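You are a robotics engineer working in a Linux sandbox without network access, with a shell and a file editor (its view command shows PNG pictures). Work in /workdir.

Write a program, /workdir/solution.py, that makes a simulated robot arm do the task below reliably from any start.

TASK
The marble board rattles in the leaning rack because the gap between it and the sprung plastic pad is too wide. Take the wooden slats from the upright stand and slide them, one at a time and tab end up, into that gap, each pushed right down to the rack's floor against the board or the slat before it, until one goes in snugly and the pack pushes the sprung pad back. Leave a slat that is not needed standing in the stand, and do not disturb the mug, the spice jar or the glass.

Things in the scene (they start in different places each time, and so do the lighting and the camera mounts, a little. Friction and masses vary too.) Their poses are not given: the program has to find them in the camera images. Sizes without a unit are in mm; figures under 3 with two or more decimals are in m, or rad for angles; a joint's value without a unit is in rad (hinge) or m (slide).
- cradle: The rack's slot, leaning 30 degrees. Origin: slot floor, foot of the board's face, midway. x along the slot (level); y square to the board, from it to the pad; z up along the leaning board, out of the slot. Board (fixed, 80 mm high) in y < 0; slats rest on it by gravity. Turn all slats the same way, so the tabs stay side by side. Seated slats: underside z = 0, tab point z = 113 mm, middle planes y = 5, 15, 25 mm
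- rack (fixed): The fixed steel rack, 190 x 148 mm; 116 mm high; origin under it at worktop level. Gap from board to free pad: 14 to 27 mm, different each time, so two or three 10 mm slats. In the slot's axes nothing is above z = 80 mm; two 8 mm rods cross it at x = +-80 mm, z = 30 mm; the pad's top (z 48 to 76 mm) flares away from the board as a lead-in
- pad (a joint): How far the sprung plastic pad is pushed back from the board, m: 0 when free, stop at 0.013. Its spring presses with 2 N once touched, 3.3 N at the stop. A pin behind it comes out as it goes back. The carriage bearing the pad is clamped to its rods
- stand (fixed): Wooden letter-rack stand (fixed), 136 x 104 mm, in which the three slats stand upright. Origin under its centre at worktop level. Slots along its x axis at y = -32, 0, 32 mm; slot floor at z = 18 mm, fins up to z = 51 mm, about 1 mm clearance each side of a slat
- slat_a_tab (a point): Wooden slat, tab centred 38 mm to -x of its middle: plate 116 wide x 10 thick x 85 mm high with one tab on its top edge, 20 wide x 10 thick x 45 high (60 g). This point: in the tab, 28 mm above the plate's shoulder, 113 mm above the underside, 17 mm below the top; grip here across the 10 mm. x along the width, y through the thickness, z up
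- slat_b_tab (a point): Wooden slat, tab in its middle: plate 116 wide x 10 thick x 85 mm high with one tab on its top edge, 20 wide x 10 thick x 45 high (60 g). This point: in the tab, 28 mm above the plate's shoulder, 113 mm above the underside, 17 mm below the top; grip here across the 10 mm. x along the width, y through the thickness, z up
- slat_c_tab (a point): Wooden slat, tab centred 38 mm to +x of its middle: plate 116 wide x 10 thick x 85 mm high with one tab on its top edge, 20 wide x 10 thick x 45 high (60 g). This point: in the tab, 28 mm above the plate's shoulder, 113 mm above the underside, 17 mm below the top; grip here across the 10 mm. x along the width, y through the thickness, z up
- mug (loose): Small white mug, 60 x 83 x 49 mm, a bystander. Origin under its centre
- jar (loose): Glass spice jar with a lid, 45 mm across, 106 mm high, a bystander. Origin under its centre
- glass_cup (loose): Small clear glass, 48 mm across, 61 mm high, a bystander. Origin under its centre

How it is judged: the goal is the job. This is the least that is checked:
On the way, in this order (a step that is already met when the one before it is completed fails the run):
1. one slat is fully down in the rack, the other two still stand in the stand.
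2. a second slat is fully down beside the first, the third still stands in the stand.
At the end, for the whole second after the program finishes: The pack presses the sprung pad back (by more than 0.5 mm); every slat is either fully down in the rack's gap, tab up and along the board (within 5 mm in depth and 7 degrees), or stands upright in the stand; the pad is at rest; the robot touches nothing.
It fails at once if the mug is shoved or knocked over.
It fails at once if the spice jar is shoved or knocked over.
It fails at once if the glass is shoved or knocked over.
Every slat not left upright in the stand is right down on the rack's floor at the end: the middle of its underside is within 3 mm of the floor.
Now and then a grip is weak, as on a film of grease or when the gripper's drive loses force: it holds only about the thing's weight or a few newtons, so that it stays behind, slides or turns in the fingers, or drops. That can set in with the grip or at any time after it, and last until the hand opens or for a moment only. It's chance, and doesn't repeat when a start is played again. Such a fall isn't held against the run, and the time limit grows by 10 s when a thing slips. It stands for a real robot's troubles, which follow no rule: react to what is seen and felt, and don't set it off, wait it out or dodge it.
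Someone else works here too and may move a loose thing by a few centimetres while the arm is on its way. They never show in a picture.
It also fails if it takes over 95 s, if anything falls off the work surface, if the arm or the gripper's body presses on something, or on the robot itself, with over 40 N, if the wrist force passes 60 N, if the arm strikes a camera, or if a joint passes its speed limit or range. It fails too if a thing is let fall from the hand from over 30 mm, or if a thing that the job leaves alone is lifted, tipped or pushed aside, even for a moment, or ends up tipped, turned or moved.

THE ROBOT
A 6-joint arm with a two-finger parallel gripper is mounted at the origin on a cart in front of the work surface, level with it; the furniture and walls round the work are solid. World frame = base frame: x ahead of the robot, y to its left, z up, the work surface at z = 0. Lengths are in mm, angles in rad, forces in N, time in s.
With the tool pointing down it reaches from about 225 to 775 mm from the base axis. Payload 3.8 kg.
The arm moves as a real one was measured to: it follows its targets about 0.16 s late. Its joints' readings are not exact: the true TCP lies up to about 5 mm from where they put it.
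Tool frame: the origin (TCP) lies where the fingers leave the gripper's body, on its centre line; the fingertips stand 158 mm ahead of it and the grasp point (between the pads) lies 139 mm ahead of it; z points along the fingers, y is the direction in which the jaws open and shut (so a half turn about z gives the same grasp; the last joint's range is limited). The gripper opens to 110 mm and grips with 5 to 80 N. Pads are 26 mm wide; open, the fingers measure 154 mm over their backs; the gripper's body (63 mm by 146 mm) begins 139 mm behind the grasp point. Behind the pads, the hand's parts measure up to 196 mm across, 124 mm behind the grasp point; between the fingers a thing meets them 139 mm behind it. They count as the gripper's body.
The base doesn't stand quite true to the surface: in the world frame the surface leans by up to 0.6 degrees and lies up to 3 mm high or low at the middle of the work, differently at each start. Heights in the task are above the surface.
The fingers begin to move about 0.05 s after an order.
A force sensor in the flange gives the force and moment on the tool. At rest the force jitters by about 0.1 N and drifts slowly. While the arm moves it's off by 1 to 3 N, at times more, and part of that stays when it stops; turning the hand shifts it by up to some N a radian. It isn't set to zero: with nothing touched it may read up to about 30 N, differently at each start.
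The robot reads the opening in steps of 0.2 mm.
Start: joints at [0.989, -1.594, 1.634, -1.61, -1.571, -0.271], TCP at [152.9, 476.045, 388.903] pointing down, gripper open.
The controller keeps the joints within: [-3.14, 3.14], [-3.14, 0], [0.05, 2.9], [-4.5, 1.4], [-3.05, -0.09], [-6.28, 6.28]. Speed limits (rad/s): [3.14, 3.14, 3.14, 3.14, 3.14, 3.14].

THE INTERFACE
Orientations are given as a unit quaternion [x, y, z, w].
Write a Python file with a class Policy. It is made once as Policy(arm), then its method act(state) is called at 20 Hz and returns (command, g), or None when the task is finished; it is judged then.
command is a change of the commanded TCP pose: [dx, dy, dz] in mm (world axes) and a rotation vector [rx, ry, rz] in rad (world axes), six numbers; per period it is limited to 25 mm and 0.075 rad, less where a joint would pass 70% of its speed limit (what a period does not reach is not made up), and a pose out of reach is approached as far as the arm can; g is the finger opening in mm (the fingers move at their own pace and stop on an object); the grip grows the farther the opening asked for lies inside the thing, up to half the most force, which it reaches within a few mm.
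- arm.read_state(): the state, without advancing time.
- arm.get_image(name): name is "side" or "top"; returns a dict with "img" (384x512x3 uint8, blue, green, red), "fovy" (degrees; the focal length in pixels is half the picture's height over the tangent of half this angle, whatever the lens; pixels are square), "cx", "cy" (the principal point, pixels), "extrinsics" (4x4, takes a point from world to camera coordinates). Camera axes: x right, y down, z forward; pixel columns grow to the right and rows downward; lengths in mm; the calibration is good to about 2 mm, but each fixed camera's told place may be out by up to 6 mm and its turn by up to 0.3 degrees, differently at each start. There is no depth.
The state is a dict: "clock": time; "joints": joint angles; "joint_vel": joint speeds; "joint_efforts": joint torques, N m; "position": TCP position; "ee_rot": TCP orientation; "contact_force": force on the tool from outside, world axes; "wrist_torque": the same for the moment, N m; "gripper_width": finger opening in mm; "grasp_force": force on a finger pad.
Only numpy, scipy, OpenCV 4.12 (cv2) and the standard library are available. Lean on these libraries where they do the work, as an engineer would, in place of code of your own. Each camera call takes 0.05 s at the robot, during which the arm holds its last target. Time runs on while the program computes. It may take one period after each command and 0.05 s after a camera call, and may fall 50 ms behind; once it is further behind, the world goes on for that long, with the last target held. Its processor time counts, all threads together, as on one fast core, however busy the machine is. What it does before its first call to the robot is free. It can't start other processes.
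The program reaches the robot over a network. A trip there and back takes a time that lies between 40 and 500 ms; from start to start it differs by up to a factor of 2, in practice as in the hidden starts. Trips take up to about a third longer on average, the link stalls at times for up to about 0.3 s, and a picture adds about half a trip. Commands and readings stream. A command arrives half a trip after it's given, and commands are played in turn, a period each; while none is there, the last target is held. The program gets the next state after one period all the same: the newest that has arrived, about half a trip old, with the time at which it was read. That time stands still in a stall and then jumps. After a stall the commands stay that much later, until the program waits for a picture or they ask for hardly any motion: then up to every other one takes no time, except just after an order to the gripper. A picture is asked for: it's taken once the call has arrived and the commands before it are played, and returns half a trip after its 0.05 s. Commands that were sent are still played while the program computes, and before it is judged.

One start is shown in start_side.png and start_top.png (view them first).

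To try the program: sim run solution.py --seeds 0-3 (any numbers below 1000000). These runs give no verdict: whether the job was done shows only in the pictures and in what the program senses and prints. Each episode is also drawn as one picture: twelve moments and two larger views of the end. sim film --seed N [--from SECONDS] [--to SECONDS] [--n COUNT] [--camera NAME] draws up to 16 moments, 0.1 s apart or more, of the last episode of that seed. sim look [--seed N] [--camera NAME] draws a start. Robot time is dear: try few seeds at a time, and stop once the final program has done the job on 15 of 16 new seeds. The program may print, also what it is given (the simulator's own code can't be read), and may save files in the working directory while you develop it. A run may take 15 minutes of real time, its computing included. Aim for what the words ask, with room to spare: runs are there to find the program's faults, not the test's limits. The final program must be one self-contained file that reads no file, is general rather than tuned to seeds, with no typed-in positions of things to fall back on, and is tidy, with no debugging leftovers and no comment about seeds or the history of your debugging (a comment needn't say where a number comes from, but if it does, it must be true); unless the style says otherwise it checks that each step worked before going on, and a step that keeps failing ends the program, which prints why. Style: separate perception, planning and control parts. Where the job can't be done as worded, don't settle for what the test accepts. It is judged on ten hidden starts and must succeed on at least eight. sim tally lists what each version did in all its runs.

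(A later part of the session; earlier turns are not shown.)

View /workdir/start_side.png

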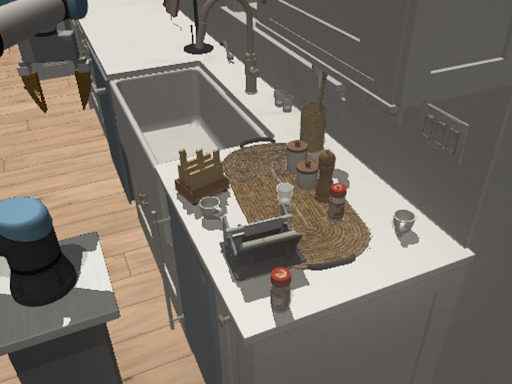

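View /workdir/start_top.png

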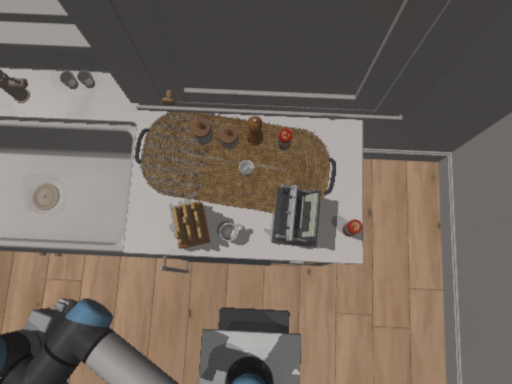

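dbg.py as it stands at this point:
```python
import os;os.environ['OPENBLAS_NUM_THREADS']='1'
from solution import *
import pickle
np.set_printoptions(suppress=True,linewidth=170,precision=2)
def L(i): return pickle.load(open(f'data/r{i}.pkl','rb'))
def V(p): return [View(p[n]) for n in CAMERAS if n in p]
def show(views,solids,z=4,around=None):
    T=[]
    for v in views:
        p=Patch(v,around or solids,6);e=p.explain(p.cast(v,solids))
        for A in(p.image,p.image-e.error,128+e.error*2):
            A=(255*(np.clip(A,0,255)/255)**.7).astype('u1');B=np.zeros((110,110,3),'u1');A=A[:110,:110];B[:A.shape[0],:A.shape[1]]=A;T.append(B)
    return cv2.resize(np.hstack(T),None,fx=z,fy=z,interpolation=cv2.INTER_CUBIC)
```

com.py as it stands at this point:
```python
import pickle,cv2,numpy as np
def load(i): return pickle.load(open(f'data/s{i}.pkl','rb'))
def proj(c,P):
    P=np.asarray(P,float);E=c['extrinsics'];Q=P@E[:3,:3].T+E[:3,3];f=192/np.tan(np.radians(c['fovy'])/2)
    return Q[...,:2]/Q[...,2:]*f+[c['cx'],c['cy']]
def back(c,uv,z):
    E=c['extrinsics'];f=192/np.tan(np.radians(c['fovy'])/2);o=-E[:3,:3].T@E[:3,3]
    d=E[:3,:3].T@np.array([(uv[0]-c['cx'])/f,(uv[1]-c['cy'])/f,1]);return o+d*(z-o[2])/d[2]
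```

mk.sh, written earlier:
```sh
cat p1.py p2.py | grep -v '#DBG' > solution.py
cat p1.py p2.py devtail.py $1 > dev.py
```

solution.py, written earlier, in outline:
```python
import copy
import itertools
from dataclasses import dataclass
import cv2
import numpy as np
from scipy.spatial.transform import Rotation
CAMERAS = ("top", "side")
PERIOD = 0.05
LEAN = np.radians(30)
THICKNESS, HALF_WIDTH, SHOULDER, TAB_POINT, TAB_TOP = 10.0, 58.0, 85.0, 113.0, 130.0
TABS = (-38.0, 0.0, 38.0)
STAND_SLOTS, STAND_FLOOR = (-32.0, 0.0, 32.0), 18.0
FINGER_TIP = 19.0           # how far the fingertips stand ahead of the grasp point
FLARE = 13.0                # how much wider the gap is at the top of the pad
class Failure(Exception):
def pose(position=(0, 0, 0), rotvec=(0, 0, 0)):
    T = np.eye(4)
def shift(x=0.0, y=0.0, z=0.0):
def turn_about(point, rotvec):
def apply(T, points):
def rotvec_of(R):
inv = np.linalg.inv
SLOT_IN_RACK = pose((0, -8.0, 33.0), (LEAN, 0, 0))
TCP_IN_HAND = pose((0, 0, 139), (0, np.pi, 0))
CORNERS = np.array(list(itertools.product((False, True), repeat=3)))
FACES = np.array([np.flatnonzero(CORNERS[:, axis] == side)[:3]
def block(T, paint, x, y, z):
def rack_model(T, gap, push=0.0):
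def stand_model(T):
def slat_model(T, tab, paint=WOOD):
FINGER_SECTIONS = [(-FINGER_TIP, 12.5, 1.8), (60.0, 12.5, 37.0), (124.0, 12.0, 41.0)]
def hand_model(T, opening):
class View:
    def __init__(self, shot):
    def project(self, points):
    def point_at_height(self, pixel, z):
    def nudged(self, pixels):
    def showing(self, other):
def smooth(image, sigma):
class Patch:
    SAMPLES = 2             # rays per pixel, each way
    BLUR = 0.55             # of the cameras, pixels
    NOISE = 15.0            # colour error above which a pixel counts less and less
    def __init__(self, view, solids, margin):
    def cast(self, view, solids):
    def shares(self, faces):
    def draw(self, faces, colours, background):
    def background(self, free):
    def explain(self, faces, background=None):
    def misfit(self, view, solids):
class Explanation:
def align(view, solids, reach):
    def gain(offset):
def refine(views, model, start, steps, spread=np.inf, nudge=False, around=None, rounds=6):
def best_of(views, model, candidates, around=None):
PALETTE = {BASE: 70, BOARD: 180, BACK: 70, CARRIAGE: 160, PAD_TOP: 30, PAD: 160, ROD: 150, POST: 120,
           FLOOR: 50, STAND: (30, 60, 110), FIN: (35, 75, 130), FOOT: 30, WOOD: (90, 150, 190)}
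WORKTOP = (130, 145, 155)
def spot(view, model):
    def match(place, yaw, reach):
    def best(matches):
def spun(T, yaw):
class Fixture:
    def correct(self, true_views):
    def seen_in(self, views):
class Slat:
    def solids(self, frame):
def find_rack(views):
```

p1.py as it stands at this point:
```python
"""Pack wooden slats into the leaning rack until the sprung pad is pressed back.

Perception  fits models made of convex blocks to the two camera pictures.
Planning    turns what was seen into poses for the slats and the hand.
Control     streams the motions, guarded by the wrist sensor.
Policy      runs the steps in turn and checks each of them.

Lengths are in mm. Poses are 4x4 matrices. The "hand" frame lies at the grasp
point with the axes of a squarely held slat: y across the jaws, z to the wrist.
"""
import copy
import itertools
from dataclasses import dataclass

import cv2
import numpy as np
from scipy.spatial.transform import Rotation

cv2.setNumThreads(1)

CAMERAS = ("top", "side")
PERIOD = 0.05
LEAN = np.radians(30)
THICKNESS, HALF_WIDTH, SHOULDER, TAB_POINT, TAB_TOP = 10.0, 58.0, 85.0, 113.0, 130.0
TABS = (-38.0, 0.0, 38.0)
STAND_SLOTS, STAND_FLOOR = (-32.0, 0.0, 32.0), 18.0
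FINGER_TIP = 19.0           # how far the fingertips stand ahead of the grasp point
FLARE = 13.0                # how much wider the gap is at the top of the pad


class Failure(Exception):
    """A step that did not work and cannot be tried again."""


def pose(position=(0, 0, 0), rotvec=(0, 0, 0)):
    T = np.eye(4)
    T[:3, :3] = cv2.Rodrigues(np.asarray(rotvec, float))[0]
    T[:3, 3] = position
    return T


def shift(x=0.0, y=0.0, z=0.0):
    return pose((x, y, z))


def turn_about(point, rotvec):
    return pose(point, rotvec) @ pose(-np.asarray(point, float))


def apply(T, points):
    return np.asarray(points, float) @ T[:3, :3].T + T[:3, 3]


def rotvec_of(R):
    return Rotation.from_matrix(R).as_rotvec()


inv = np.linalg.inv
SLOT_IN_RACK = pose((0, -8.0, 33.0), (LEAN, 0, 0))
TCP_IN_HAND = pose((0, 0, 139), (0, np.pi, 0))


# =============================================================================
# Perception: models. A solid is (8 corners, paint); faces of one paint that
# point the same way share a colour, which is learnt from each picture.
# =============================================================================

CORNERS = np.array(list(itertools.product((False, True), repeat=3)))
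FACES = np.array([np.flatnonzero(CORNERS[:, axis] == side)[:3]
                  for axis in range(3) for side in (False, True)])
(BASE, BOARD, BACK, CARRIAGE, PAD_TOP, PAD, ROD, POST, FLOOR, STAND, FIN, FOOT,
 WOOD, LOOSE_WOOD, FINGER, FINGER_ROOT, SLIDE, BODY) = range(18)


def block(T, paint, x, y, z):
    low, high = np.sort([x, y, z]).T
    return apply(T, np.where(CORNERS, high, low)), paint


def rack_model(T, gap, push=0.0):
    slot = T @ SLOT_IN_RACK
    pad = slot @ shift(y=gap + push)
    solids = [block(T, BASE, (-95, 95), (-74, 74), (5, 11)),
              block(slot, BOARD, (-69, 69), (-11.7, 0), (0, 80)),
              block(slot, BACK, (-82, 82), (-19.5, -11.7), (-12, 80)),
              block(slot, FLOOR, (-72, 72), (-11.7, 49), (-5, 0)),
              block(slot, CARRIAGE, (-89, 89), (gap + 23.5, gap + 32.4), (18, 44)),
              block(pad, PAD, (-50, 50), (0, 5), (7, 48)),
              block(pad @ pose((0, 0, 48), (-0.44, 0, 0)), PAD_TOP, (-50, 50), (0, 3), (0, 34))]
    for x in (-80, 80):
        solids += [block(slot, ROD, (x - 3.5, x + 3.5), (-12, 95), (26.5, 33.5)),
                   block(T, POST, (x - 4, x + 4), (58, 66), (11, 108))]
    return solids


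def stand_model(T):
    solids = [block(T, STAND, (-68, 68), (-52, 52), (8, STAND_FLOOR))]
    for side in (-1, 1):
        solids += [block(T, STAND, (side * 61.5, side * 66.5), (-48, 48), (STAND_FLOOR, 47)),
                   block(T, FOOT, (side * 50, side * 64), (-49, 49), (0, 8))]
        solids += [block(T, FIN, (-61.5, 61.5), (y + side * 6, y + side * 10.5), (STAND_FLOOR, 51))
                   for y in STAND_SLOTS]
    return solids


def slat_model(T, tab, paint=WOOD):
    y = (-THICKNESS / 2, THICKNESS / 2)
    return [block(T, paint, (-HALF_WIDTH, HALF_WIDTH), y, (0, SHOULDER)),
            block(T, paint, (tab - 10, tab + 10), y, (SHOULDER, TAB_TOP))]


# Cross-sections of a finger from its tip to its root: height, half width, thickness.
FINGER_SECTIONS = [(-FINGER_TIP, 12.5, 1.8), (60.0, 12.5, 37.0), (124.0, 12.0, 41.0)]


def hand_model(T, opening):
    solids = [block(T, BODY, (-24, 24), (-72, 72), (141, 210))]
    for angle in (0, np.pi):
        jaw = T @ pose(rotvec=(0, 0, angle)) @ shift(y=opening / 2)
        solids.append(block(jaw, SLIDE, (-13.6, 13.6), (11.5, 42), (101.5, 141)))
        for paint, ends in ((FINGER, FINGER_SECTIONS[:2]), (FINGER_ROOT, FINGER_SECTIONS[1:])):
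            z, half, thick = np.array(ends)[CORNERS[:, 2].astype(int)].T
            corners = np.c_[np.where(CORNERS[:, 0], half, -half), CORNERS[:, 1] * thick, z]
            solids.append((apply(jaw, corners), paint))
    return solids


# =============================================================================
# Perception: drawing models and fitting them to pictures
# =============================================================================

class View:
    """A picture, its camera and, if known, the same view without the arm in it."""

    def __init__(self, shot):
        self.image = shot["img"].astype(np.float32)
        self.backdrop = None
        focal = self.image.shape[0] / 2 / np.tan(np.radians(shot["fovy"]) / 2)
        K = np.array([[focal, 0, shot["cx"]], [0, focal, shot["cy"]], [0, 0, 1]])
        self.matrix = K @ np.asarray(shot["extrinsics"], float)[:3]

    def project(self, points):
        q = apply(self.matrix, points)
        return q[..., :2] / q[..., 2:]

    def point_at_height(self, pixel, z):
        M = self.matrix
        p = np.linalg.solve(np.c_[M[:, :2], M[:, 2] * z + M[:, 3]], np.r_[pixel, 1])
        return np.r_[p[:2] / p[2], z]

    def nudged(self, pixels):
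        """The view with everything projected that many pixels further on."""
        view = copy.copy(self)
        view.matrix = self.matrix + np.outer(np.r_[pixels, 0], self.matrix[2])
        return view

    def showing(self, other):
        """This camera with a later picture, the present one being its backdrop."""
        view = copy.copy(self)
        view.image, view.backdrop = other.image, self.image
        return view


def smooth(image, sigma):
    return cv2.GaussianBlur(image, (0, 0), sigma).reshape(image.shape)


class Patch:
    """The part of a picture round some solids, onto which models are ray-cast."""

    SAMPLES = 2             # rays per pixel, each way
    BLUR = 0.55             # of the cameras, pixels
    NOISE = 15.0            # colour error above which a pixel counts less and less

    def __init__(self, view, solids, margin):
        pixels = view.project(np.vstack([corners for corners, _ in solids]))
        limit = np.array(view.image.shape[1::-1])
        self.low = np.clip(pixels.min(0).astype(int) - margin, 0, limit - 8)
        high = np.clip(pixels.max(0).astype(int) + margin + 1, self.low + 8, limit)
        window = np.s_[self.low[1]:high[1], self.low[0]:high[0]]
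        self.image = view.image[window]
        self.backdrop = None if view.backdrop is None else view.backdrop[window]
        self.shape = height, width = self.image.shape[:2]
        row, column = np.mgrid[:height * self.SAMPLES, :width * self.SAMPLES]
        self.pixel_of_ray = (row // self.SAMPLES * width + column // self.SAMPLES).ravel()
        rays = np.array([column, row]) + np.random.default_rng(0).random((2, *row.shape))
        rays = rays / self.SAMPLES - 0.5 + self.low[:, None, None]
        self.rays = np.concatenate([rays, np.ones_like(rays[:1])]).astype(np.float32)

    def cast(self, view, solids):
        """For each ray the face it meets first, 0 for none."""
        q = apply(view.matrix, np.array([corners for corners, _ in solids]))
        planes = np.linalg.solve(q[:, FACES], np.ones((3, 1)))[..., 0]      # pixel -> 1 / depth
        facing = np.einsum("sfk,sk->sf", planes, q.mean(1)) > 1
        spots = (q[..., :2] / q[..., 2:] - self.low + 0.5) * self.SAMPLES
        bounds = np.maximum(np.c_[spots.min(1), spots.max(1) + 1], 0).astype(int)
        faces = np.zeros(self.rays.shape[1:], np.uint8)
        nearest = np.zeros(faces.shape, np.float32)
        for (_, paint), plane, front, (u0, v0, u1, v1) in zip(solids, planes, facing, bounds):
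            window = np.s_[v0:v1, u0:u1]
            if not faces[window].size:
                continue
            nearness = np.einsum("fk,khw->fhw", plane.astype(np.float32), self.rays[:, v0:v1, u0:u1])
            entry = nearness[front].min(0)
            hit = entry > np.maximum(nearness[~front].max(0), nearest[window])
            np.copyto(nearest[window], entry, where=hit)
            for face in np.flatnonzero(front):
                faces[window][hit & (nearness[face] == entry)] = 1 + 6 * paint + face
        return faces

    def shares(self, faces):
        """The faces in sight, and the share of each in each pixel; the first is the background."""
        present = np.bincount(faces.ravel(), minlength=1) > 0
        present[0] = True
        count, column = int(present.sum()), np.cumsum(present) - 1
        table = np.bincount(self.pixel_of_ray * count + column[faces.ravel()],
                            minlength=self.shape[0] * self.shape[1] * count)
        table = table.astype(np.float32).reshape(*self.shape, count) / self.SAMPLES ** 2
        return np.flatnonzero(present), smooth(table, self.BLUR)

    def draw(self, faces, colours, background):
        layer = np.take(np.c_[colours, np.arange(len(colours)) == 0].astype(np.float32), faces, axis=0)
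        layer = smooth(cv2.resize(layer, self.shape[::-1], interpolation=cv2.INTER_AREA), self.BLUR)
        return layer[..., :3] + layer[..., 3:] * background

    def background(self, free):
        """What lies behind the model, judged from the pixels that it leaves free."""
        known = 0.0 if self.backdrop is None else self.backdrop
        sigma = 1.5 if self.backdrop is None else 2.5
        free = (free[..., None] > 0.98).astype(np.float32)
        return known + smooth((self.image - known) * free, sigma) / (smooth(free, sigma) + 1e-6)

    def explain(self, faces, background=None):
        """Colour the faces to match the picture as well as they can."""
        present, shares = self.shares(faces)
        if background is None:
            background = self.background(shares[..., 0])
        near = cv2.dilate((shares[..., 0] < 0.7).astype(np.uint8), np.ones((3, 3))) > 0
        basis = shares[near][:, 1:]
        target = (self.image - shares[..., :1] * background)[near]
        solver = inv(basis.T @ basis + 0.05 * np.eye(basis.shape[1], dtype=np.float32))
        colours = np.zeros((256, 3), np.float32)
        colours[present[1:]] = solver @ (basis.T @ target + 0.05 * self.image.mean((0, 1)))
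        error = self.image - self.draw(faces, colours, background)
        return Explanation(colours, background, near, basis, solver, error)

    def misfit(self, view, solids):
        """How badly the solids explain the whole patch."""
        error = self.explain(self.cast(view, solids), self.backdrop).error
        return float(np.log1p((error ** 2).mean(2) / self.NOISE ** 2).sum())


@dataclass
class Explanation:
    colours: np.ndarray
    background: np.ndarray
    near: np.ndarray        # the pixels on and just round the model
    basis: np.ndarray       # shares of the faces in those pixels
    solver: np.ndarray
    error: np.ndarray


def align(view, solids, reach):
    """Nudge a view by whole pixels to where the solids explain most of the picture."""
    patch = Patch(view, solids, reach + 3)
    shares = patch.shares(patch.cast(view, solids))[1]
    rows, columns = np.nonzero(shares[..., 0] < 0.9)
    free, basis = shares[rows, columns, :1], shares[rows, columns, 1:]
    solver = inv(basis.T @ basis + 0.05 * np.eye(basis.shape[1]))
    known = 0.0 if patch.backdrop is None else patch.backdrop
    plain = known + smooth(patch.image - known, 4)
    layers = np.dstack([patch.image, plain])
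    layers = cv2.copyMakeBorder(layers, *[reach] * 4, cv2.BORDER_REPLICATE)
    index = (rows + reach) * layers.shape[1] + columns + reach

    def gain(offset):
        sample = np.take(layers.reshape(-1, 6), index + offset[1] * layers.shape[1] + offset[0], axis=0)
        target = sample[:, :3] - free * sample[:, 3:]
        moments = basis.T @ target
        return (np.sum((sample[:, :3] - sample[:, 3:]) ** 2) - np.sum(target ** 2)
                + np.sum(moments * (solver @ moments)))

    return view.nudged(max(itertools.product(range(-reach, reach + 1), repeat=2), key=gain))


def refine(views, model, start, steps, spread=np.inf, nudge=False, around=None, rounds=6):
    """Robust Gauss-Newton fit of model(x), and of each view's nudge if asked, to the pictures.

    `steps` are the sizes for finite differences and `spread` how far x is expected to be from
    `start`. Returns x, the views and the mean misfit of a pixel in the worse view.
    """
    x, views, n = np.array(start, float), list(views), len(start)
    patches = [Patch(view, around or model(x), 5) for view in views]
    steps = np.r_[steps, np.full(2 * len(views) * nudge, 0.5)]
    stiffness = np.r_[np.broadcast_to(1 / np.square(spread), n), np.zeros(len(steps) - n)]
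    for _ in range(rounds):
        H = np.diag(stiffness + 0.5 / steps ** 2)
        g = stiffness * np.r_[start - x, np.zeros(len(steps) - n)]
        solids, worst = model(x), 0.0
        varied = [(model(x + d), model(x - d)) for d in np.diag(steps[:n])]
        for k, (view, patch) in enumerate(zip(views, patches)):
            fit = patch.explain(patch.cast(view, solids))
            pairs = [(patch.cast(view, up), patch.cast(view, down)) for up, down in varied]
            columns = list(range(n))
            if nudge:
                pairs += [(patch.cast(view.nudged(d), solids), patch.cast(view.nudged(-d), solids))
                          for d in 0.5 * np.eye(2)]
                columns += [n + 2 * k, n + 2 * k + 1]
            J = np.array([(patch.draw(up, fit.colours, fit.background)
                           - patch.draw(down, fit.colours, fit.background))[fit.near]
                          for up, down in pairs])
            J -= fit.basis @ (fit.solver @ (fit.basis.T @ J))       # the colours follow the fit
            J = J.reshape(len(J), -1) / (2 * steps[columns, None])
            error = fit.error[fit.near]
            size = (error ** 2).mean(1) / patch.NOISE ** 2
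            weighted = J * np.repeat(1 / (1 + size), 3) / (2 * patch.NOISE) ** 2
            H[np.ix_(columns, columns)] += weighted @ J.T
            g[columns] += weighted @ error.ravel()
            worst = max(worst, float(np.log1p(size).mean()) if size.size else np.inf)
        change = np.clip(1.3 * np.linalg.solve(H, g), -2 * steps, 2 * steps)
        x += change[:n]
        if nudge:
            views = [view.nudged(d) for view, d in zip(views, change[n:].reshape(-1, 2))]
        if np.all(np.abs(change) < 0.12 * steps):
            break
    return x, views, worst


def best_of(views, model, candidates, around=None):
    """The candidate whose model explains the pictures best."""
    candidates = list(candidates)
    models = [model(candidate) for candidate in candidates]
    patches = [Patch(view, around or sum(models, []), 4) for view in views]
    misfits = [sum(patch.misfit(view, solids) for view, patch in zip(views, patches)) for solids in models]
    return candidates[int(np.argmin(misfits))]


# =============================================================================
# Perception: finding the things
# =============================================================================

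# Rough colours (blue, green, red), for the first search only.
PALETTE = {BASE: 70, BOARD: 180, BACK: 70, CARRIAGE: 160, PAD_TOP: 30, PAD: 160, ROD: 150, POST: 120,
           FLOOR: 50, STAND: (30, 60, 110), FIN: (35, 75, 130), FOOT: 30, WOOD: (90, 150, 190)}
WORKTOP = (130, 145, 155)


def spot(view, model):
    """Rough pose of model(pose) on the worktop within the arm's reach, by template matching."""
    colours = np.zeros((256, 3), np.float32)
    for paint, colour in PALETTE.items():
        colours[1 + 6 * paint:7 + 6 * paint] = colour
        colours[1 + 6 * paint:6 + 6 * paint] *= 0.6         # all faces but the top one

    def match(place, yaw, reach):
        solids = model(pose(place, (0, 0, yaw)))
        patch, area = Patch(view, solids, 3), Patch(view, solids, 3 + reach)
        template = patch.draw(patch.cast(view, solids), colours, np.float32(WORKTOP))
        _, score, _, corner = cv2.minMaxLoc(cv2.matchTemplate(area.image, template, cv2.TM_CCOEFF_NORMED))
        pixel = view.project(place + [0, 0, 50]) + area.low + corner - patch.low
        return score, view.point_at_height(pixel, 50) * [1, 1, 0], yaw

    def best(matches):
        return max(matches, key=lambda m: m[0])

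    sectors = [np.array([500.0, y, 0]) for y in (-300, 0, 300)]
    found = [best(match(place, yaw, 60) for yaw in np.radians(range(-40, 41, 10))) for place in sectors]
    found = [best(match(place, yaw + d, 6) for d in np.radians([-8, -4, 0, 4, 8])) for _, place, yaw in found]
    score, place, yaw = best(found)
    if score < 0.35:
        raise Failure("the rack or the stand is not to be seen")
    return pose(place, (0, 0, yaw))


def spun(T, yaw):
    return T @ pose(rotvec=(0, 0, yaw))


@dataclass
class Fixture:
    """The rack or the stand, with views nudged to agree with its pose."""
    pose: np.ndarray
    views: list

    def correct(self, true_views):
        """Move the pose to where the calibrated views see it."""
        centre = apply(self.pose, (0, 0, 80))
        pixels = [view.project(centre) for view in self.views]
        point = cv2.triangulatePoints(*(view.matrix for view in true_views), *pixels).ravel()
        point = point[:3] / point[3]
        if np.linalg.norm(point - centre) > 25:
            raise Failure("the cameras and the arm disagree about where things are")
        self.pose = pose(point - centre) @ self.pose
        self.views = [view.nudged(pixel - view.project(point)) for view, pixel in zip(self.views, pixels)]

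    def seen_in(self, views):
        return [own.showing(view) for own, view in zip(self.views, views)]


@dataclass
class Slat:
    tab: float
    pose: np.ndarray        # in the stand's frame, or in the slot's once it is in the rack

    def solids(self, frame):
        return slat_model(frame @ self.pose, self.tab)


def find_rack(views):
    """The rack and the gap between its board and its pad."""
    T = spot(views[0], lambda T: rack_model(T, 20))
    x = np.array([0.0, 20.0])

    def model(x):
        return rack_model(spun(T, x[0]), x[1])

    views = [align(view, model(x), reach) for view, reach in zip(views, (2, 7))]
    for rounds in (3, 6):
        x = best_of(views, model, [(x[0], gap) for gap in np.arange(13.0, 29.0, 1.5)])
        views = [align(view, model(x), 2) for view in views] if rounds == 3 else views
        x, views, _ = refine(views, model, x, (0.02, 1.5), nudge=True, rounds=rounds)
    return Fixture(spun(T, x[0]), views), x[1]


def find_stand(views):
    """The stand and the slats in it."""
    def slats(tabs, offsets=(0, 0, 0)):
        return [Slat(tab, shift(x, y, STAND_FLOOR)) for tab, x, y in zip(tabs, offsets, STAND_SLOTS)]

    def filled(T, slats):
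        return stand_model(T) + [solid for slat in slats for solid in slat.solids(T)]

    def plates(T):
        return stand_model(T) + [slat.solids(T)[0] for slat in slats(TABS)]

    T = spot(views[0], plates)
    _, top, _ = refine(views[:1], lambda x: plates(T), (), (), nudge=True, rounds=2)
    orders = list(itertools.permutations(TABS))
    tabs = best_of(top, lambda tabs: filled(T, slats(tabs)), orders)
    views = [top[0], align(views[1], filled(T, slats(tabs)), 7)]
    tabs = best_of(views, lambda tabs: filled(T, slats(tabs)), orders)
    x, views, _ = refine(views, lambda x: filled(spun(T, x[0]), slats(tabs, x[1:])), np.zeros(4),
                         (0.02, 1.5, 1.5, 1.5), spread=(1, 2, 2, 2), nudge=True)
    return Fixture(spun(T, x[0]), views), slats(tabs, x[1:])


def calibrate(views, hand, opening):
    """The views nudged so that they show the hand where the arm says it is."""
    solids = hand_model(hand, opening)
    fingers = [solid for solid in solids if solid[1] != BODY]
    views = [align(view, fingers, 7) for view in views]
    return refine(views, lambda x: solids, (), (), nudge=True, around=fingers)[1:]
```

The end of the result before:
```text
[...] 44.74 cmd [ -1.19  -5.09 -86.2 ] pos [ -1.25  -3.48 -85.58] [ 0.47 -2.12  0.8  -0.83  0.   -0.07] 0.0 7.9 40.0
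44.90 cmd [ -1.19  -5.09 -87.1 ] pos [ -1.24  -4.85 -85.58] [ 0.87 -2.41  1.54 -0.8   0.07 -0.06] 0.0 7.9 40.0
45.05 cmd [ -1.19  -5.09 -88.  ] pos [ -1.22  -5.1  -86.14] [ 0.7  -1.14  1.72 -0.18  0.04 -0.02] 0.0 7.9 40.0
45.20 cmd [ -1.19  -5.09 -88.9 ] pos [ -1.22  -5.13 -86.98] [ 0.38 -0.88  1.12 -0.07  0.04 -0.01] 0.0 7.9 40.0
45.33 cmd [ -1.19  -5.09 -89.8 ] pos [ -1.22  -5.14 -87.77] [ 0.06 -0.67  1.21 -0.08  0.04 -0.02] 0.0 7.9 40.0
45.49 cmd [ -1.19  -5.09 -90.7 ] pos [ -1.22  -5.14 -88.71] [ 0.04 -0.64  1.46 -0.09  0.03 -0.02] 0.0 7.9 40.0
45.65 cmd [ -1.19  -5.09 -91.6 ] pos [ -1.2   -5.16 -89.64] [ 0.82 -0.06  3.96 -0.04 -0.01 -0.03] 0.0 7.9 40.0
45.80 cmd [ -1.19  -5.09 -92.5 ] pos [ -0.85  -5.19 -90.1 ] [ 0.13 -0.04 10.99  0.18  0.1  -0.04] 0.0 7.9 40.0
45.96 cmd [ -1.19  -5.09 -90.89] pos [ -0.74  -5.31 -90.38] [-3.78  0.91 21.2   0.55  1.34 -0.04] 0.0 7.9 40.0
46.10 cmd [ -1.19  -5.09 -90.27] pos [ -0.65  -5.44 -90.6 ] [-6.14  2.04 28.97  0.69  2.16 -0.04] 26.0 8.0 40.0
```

```bash
cd /workdir; cat > pp.py <<'E'
from dbg import *
R=[]
for i in (55237,367714):
  log,pics=L(i);v0=V(pics[0]);rack,gap=find_rack(v0);print([ (round(p['t']),len(p)) for p in pics])
  for n in (0,1):
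    T=[]
    for p in [pics[j] for j in ((0,4,5,7,7,7) if i==55237 else (0,4,5,7,8,10))]:
        if CAMERAS[n] not in p: p=pics[0]
        u,v=rack.views[n].project(apply(rack.pose,(0,0,80))).astype(int)
        im=(255*(p[CAMERAS[n]]['img'][v-38:v+32,u-40:u+40]/255)**.7).astype('u1');T.append(cv2.resize(im,None,fx=4,fy=4,interpolation=cv2.INTER_CUBIC))
    R.append(np.hstack(T))
cv2.imwrite('z1.png',np.vstack(R))
E
python3 pp.py
```

View /workdir/z1.png

```text
[(0, 5), (4, 5), (8, 4), (12, 5), (25, 5), (31, 4), (34, 5), (47, 5)]
[(0, 5), (5, 5), (9, 4), (12, 5), (27, 5), (32, 4), (34, 5), (48, 5), (53, 4), (56, 5), (68, 5)]
```

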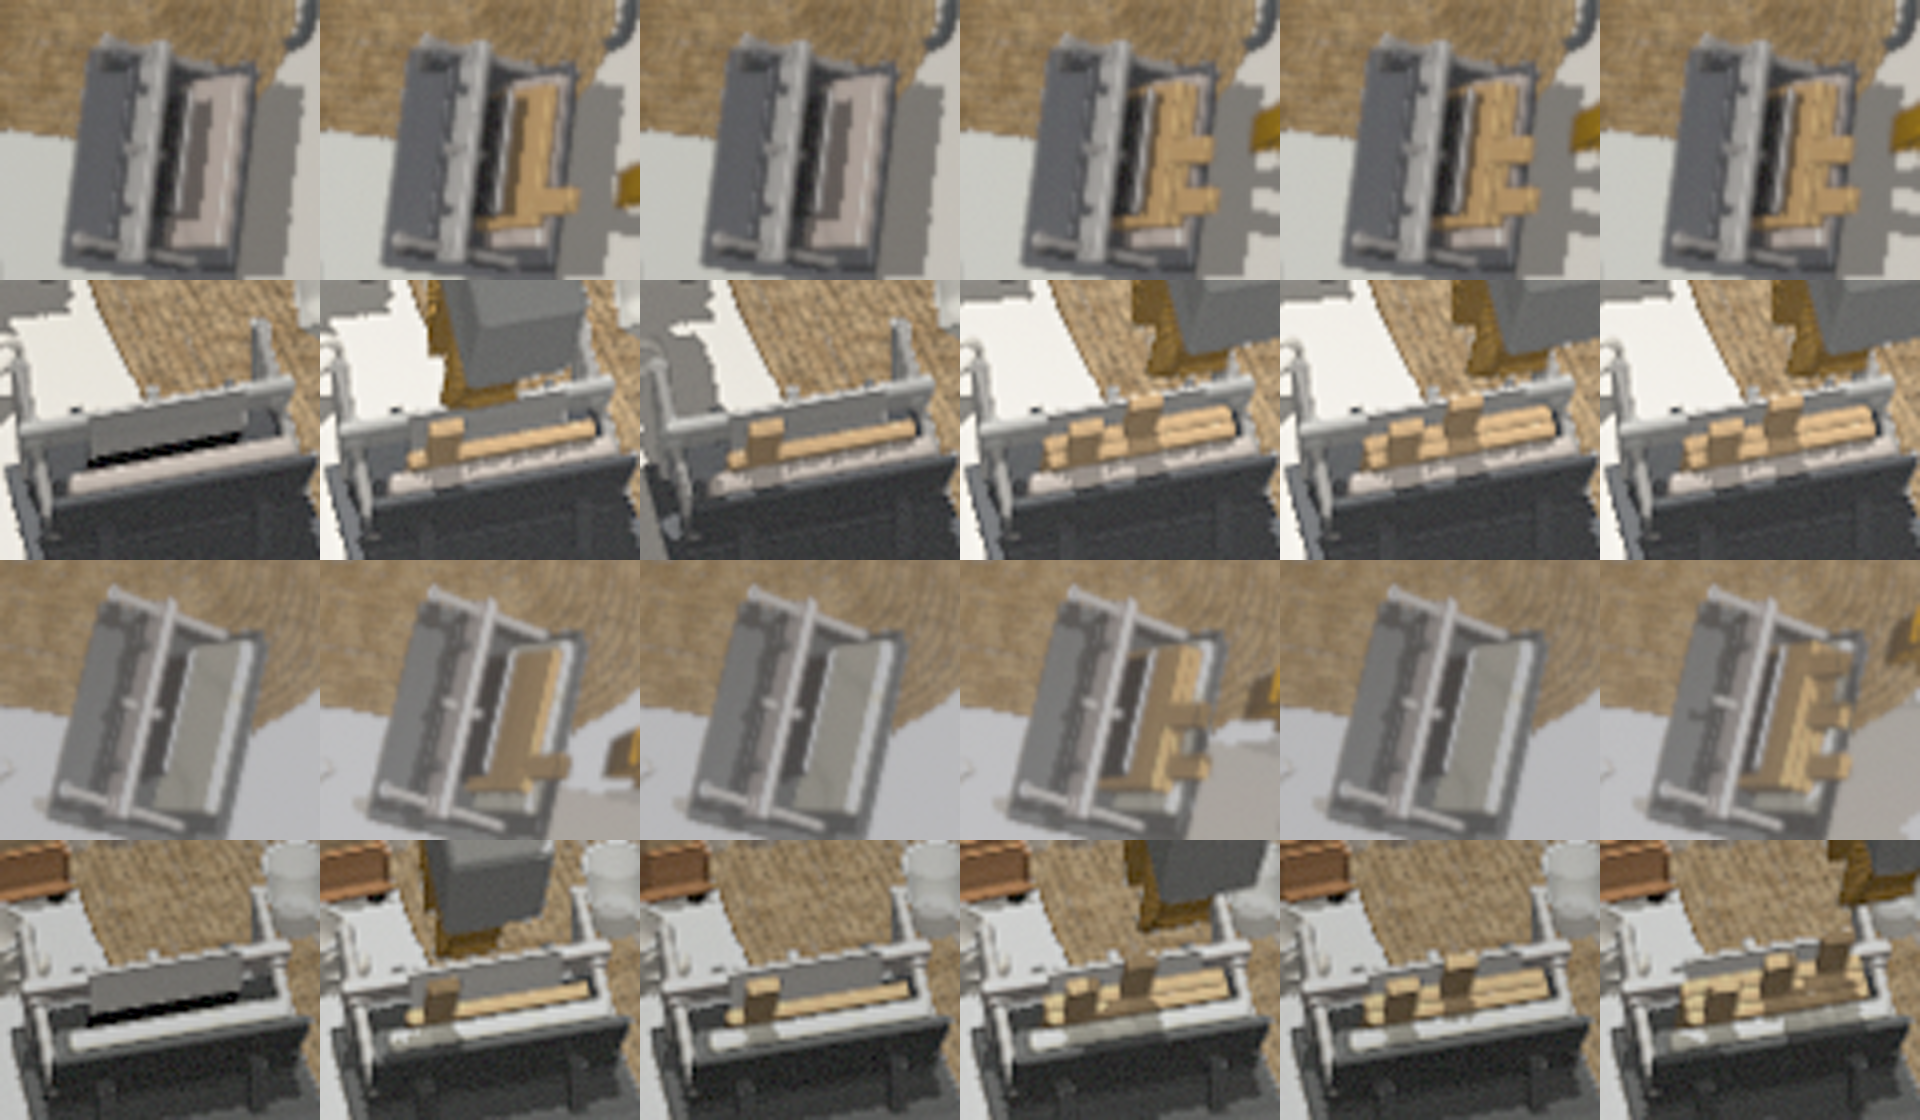

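```bash
cd /workdir; cat > pp.py <<'E'
from dbg import *
import sys
for i in sys.argv[1:]:
  log,pics=L(i);v0=V(pics[0]);rack,gap=find_rack(v0);slot=rack.pose@SLOT_IN_RACK;print(i,gap)
  stand,sl=find_stand(v0);packed=[];g=gap
  ins=[pics[0]]+[p for p in pics[2:] if 'top' in p and p['w']>15]
  for k,p in enumerate(ins):
    vs=rack.seen_in(V(p))
    for v in vs: v.backdrop=None
    if k:
        s=choose(sl,packed,gap-2);sl.remove(s);base=rack_model(rack.pose,gap,max(0,10*k+2-gap))+[q for a in packed for q in a.solids(slot)]
        x,_,_=refine(vs,lambda x:base+slat_model(slot@pose(x[:3],(0,x[3],0)),s.tab,LOOSE_WOOD),(0,10*k-3,1,0),(1.5,1.5,1.5,.02),around=slat_model(slot@shift(0,10*k-3),s.tab));s.pose=shift(*x[:3]);packed.append(s);print('   slat',x)
    m=lambda x:rack_model(rack.pose,gap,x[0])+[q for a in packed for q in a.solids(slot)]
    x0=max(0,10*k+2-gap);ar=[block(slot@shift(y=gap+x0),0,(-35,35),(2,13),(52,72))]
    print(k,[refine(w,m,(x0,),(1.5,),around=ar)[0].round(2)[0] for w in(vs[:1],vs[1:],vs)])
E
python3 pp.py 55237 367714
```

```text
55237 20.193224386088367
0 [np.float64(-2.75), np.float64(-0.09), np.float64(-0.3)]
   slat [ 3.36  6.33 -2.23 -0.02]
1 [np.float64(-2.74), np.float64(0.79), np.float64(-0.47)]
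   slat [ 2.32 16.08 -1.89 -0.02]
2 [np.float64(0.02), np.float64(1.18), np.float64(0.7)]
367714 21.715927279112307
0 [np.float64(0.91), np.float64(0.56), np.float64(0.61)]
   slat [0.24 4.72 1.49 0.01]
1 [np.float64(1.06), np.float64(1.19), np.float64(1.15)]
   slat [ 0.12 15.31  0.79  0.  ]
2 [np.float64(1.03), np.float64(0.62), np.float64(0.67)]
   slat [ 0.6  25.52  1.14 -0.  ]
3 [np.float64(9.67), np.float64(9.65), np.float64(9.66)]
```

```bash
cd /workdir; sed -i 's/PAD_TOP: 30, PAD: 160/PAD_TOP: 150, PAD: 30/' p1.py; sh mk.sh; cat > b2.py <<'E'
from dbg import *
from com import load
import solution as S
from multiprocessing import Pool
D=dict(y0=-8,z0=33,bz0=5,bz1=11,bw=69,bt=11.7,kw=82,kt=19.5,kh=80,ry0=-12,ry1=95,py=62,pz=108,cw=89,c0=23.5,c1=32.4,cz0=18,cz1=44,pw=50,fa=.44,fl=32,ft=3,pt=5,pz0=7,fy=49,fw=72,lw=86,lz0=4,lz1=17,l0=24,l1=32,n0=5,n1=42,nz=40,rr=3.5,pr=4)
def rm(T,gap,d):
    globals().update(d)
    slot=T@pose((0,y0,z0),(LEAN,0,0));pad=slot@shift(y=gap)
    s=[block(T,BASE,(-95,95),(-74,74),(bz0,bz1)),block(slot,BOARD,(-bw,bw),(-bt,0),(0,80)),block(slot,BACK,(-kw,kw),(-kt,-bt),(-12,kh)),block(slot,FLOOR,(-fw,fw),(-bt,fy),(-5,0)),
     block(pad,CARRIAGE,(-cw,cw),(c0,c1),(cz0,cz1)),block(pad,PAD,(-pw,pw),(0,pt),(pz0,48)),block(pad@pose((0,0,48),(-fa,0,0)),PAD_TOP,(-pw,pw),(0,ft),(0,fl)),
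     block(pad,FIN,(-lw,lw),(l0,l1),(lz0,lz1)),block(pad,FOOT,(-3,3),(n0,n1),(nz-3,nz+3))]
    for x in(-80,80): s+=[block(slot,ROD,(x-rr,x+rr),(ry0,ry1),(30-rr,30+rr)),block(T,POST,(x-pr,x+pr),(py-pr,py+pr),(11,pz))]
    return s
K=list(D);ST=np.array([.04 if k=='fa' else 1. for k in K])
def init(i):
    v=V(load(i));r,g=find_rack(v);return r.pose,g,r.views,v
def lin(a):
    (T,g,vs,v0),D=a;x,vs,_=refine(vs,lambda x:rm(spun(T,x[0]),x[1],D),(0,g),(.02,1.5),nudge=True,rounds=2);T=spun(T,x[0]);g=x[1]
    n=6+len(K);H=np.zeros((n,n));G=np.zeros(n);so=rm(T,g,D);c=[]
    for j,v in enumerate(vs):
        P=Patch(v,so,5);e=P.explain(P.cast(v,so));J=np.zeros((n,e.near.sum(),3),'f4');dr=lambda v,s:P.draw(P.cast(v,s),e.colours,e.background)[e.near]
        J[0]=(dr(v,rm(spun(T,.02),g,D))-dr(v,rm(spun(T,-.02),g,D)))/.04;J[1]=(dr(v,rm(T,g+1,D))-dr(v,rm(T,g-1,D)))/2
        for i in range(2): J[2+2*j+i]=dr(v.nudged(np.eye(2)[i]*.5),so)-dr(v.nudged(-np.eye(2)[i]*.5),so)
        for i,k in enumerate(K): J[6+i]=(dr(v,rm(T,g,{**D,k:D[k]+ST[i]}))-dr(v,rm(T,g,{**D,k:D[k]-ST[i]})))/2/ST[i]
        J-=e.basis@(e.solver@(e.basis.T@J));J=J.reshape(n,-1);r=e.error[e.near];sz=(r**2).mean(1)/225;W=J*np.repeat(1/(1+sz),3)/900;H+=W@J.T;G+=W@r.ravel();c.append(np.log1p(sz).mean())
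    A=H[6:,:6]@inv(H[:6,:6]);return (T,g,vs,v0),H[6:,6:]-A@H[:6,6:],G[6:]-A@G[:6],c
def sep(a):
    (T,g,vs,v0),D=a;return [refine([v],lambda x:rm(spun(T,x[0]),x[1],D),(0,g),(.02,1.5),nudge=True)[0]*[57.3,1] for v in vs]
with Pool(4) as p:
    X=p.map(init,range(16));D0=dict(D)
    for it in range(16):
        R=p.map(lin,[(x,D) for x in X]);X=[r[0] for r in R]
        pr=np.array([20 if k in('z0','bz0') else .5 for k in K])/ST**2
        dx=np.linalg.solve(sum(r[1] for r in R)+np.diag(pr+3/ST**2),sum(r[2] for r in R)+pr*np.array([D0[k]-D[k] for k in K]))*1.4
        for k,v in zip(K,dx):D[k]+=v
        if it%3==0:print(np.mean([r[3] for r in R],0)*10)
    print({k:round(float(v),2) for k,v in D.items()})
    for i,(x,s) in enumerate(zip(X,p.map(sep,[(x,D) for x in X]))): print(i,round(x[1],1),s)
cv2.imwrite('z1.png',np.vstack([show(X[i][2],rm(X[i][0],X[i][1],D),3)[:270] for i in(2,15,5,9,14)]))
E
python3 b2.py
```

View /workdir/z1.png

```text
[2.45 4.25]
[2.25 4.14]
[2.19 4.1 ]
[2.17 4.08]
[2.14 4.06]
[2.14 4.06]
{'y0': -7.6, 'z0': 33.75, 'bz0': 2.14, 'bz1': 11.55, 'bw': 69.15, 'bt': 12.01, 'kw': 81.81, 'kt': 19.92, 'kh': 80.94, 'ry0': -12.85, 'ry1': 95.99, 'py': 59.68, 'pz': 109.32, 'cw': 89.44, 'c0': 23.31, 'c1': 32.04, 'cz0': 19.18, 'cz1': 45.14, 'pw': 50.05, 'fa': 0.44, 'fl': 31.75, 'ft': 2.68, 'pt': 6.52, 'pz0': 7.58, 'fy': 54.64, 'fw': 83.2, 'lw': 83.48, 'lz0': 2.17, 'lz1': 14.66, 'l0': 22.71, 'l1': 34.88, 'n0': 8.24, 'n1': 43.76, 'nz': 33.07, 'rr': 3.47, 'pr': 5.01}
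0 18.6 [array([ 0.12, 19.06]), array([-0.09, 18.33])]
1 17.2 [array([ 0.14, 16.13]), array([-0.15, 17.58])]
2 19.7 [array([-0.03, 19.71]), array([-0.01, 19.74])]
3 23.5 [array([-0.13, 23.44]), array([ 0.1 , 23.59])]
4 17.1 [array([-0.05, 17.27]), array([ 0.03, 17.05])]
5 15.4 [array([-0.08, 15.12]), array([ 0.09, 15.71])]
6 25.7 [array([ 0.33, 26.3 ]), array([-0.09, 25.57])]
7 17.7 [array([-0.02, 17.29]), array([ 0.03, 17.88])]
8 23.4 [array([ 0.01, 23.03]), array([ 0.01, 23.47])]
9 18.6 [array([ 0.06, 18.42]), array([-0.03, 18.62])]
10 16.3 [array([ 0.19, 16.07]), array([-0.23, 16.41])]
11 25.6 [array([-0.17, 25.85]), array([ 0.11, 25.42])]
12 17.8 [array([-0.22, 17.88]), array([ 0.1 , 17.82])]
13 25.8 [array([ 0.34, 25.6 ]), array([-0.11, 25.76])]
14 27.5 [array([-0.2 , 26.93]), array([ 0.12, 27.65])]
15 21.7 [array([ 0.1 , 21.38]), array([-0.04, 21.82])]
```

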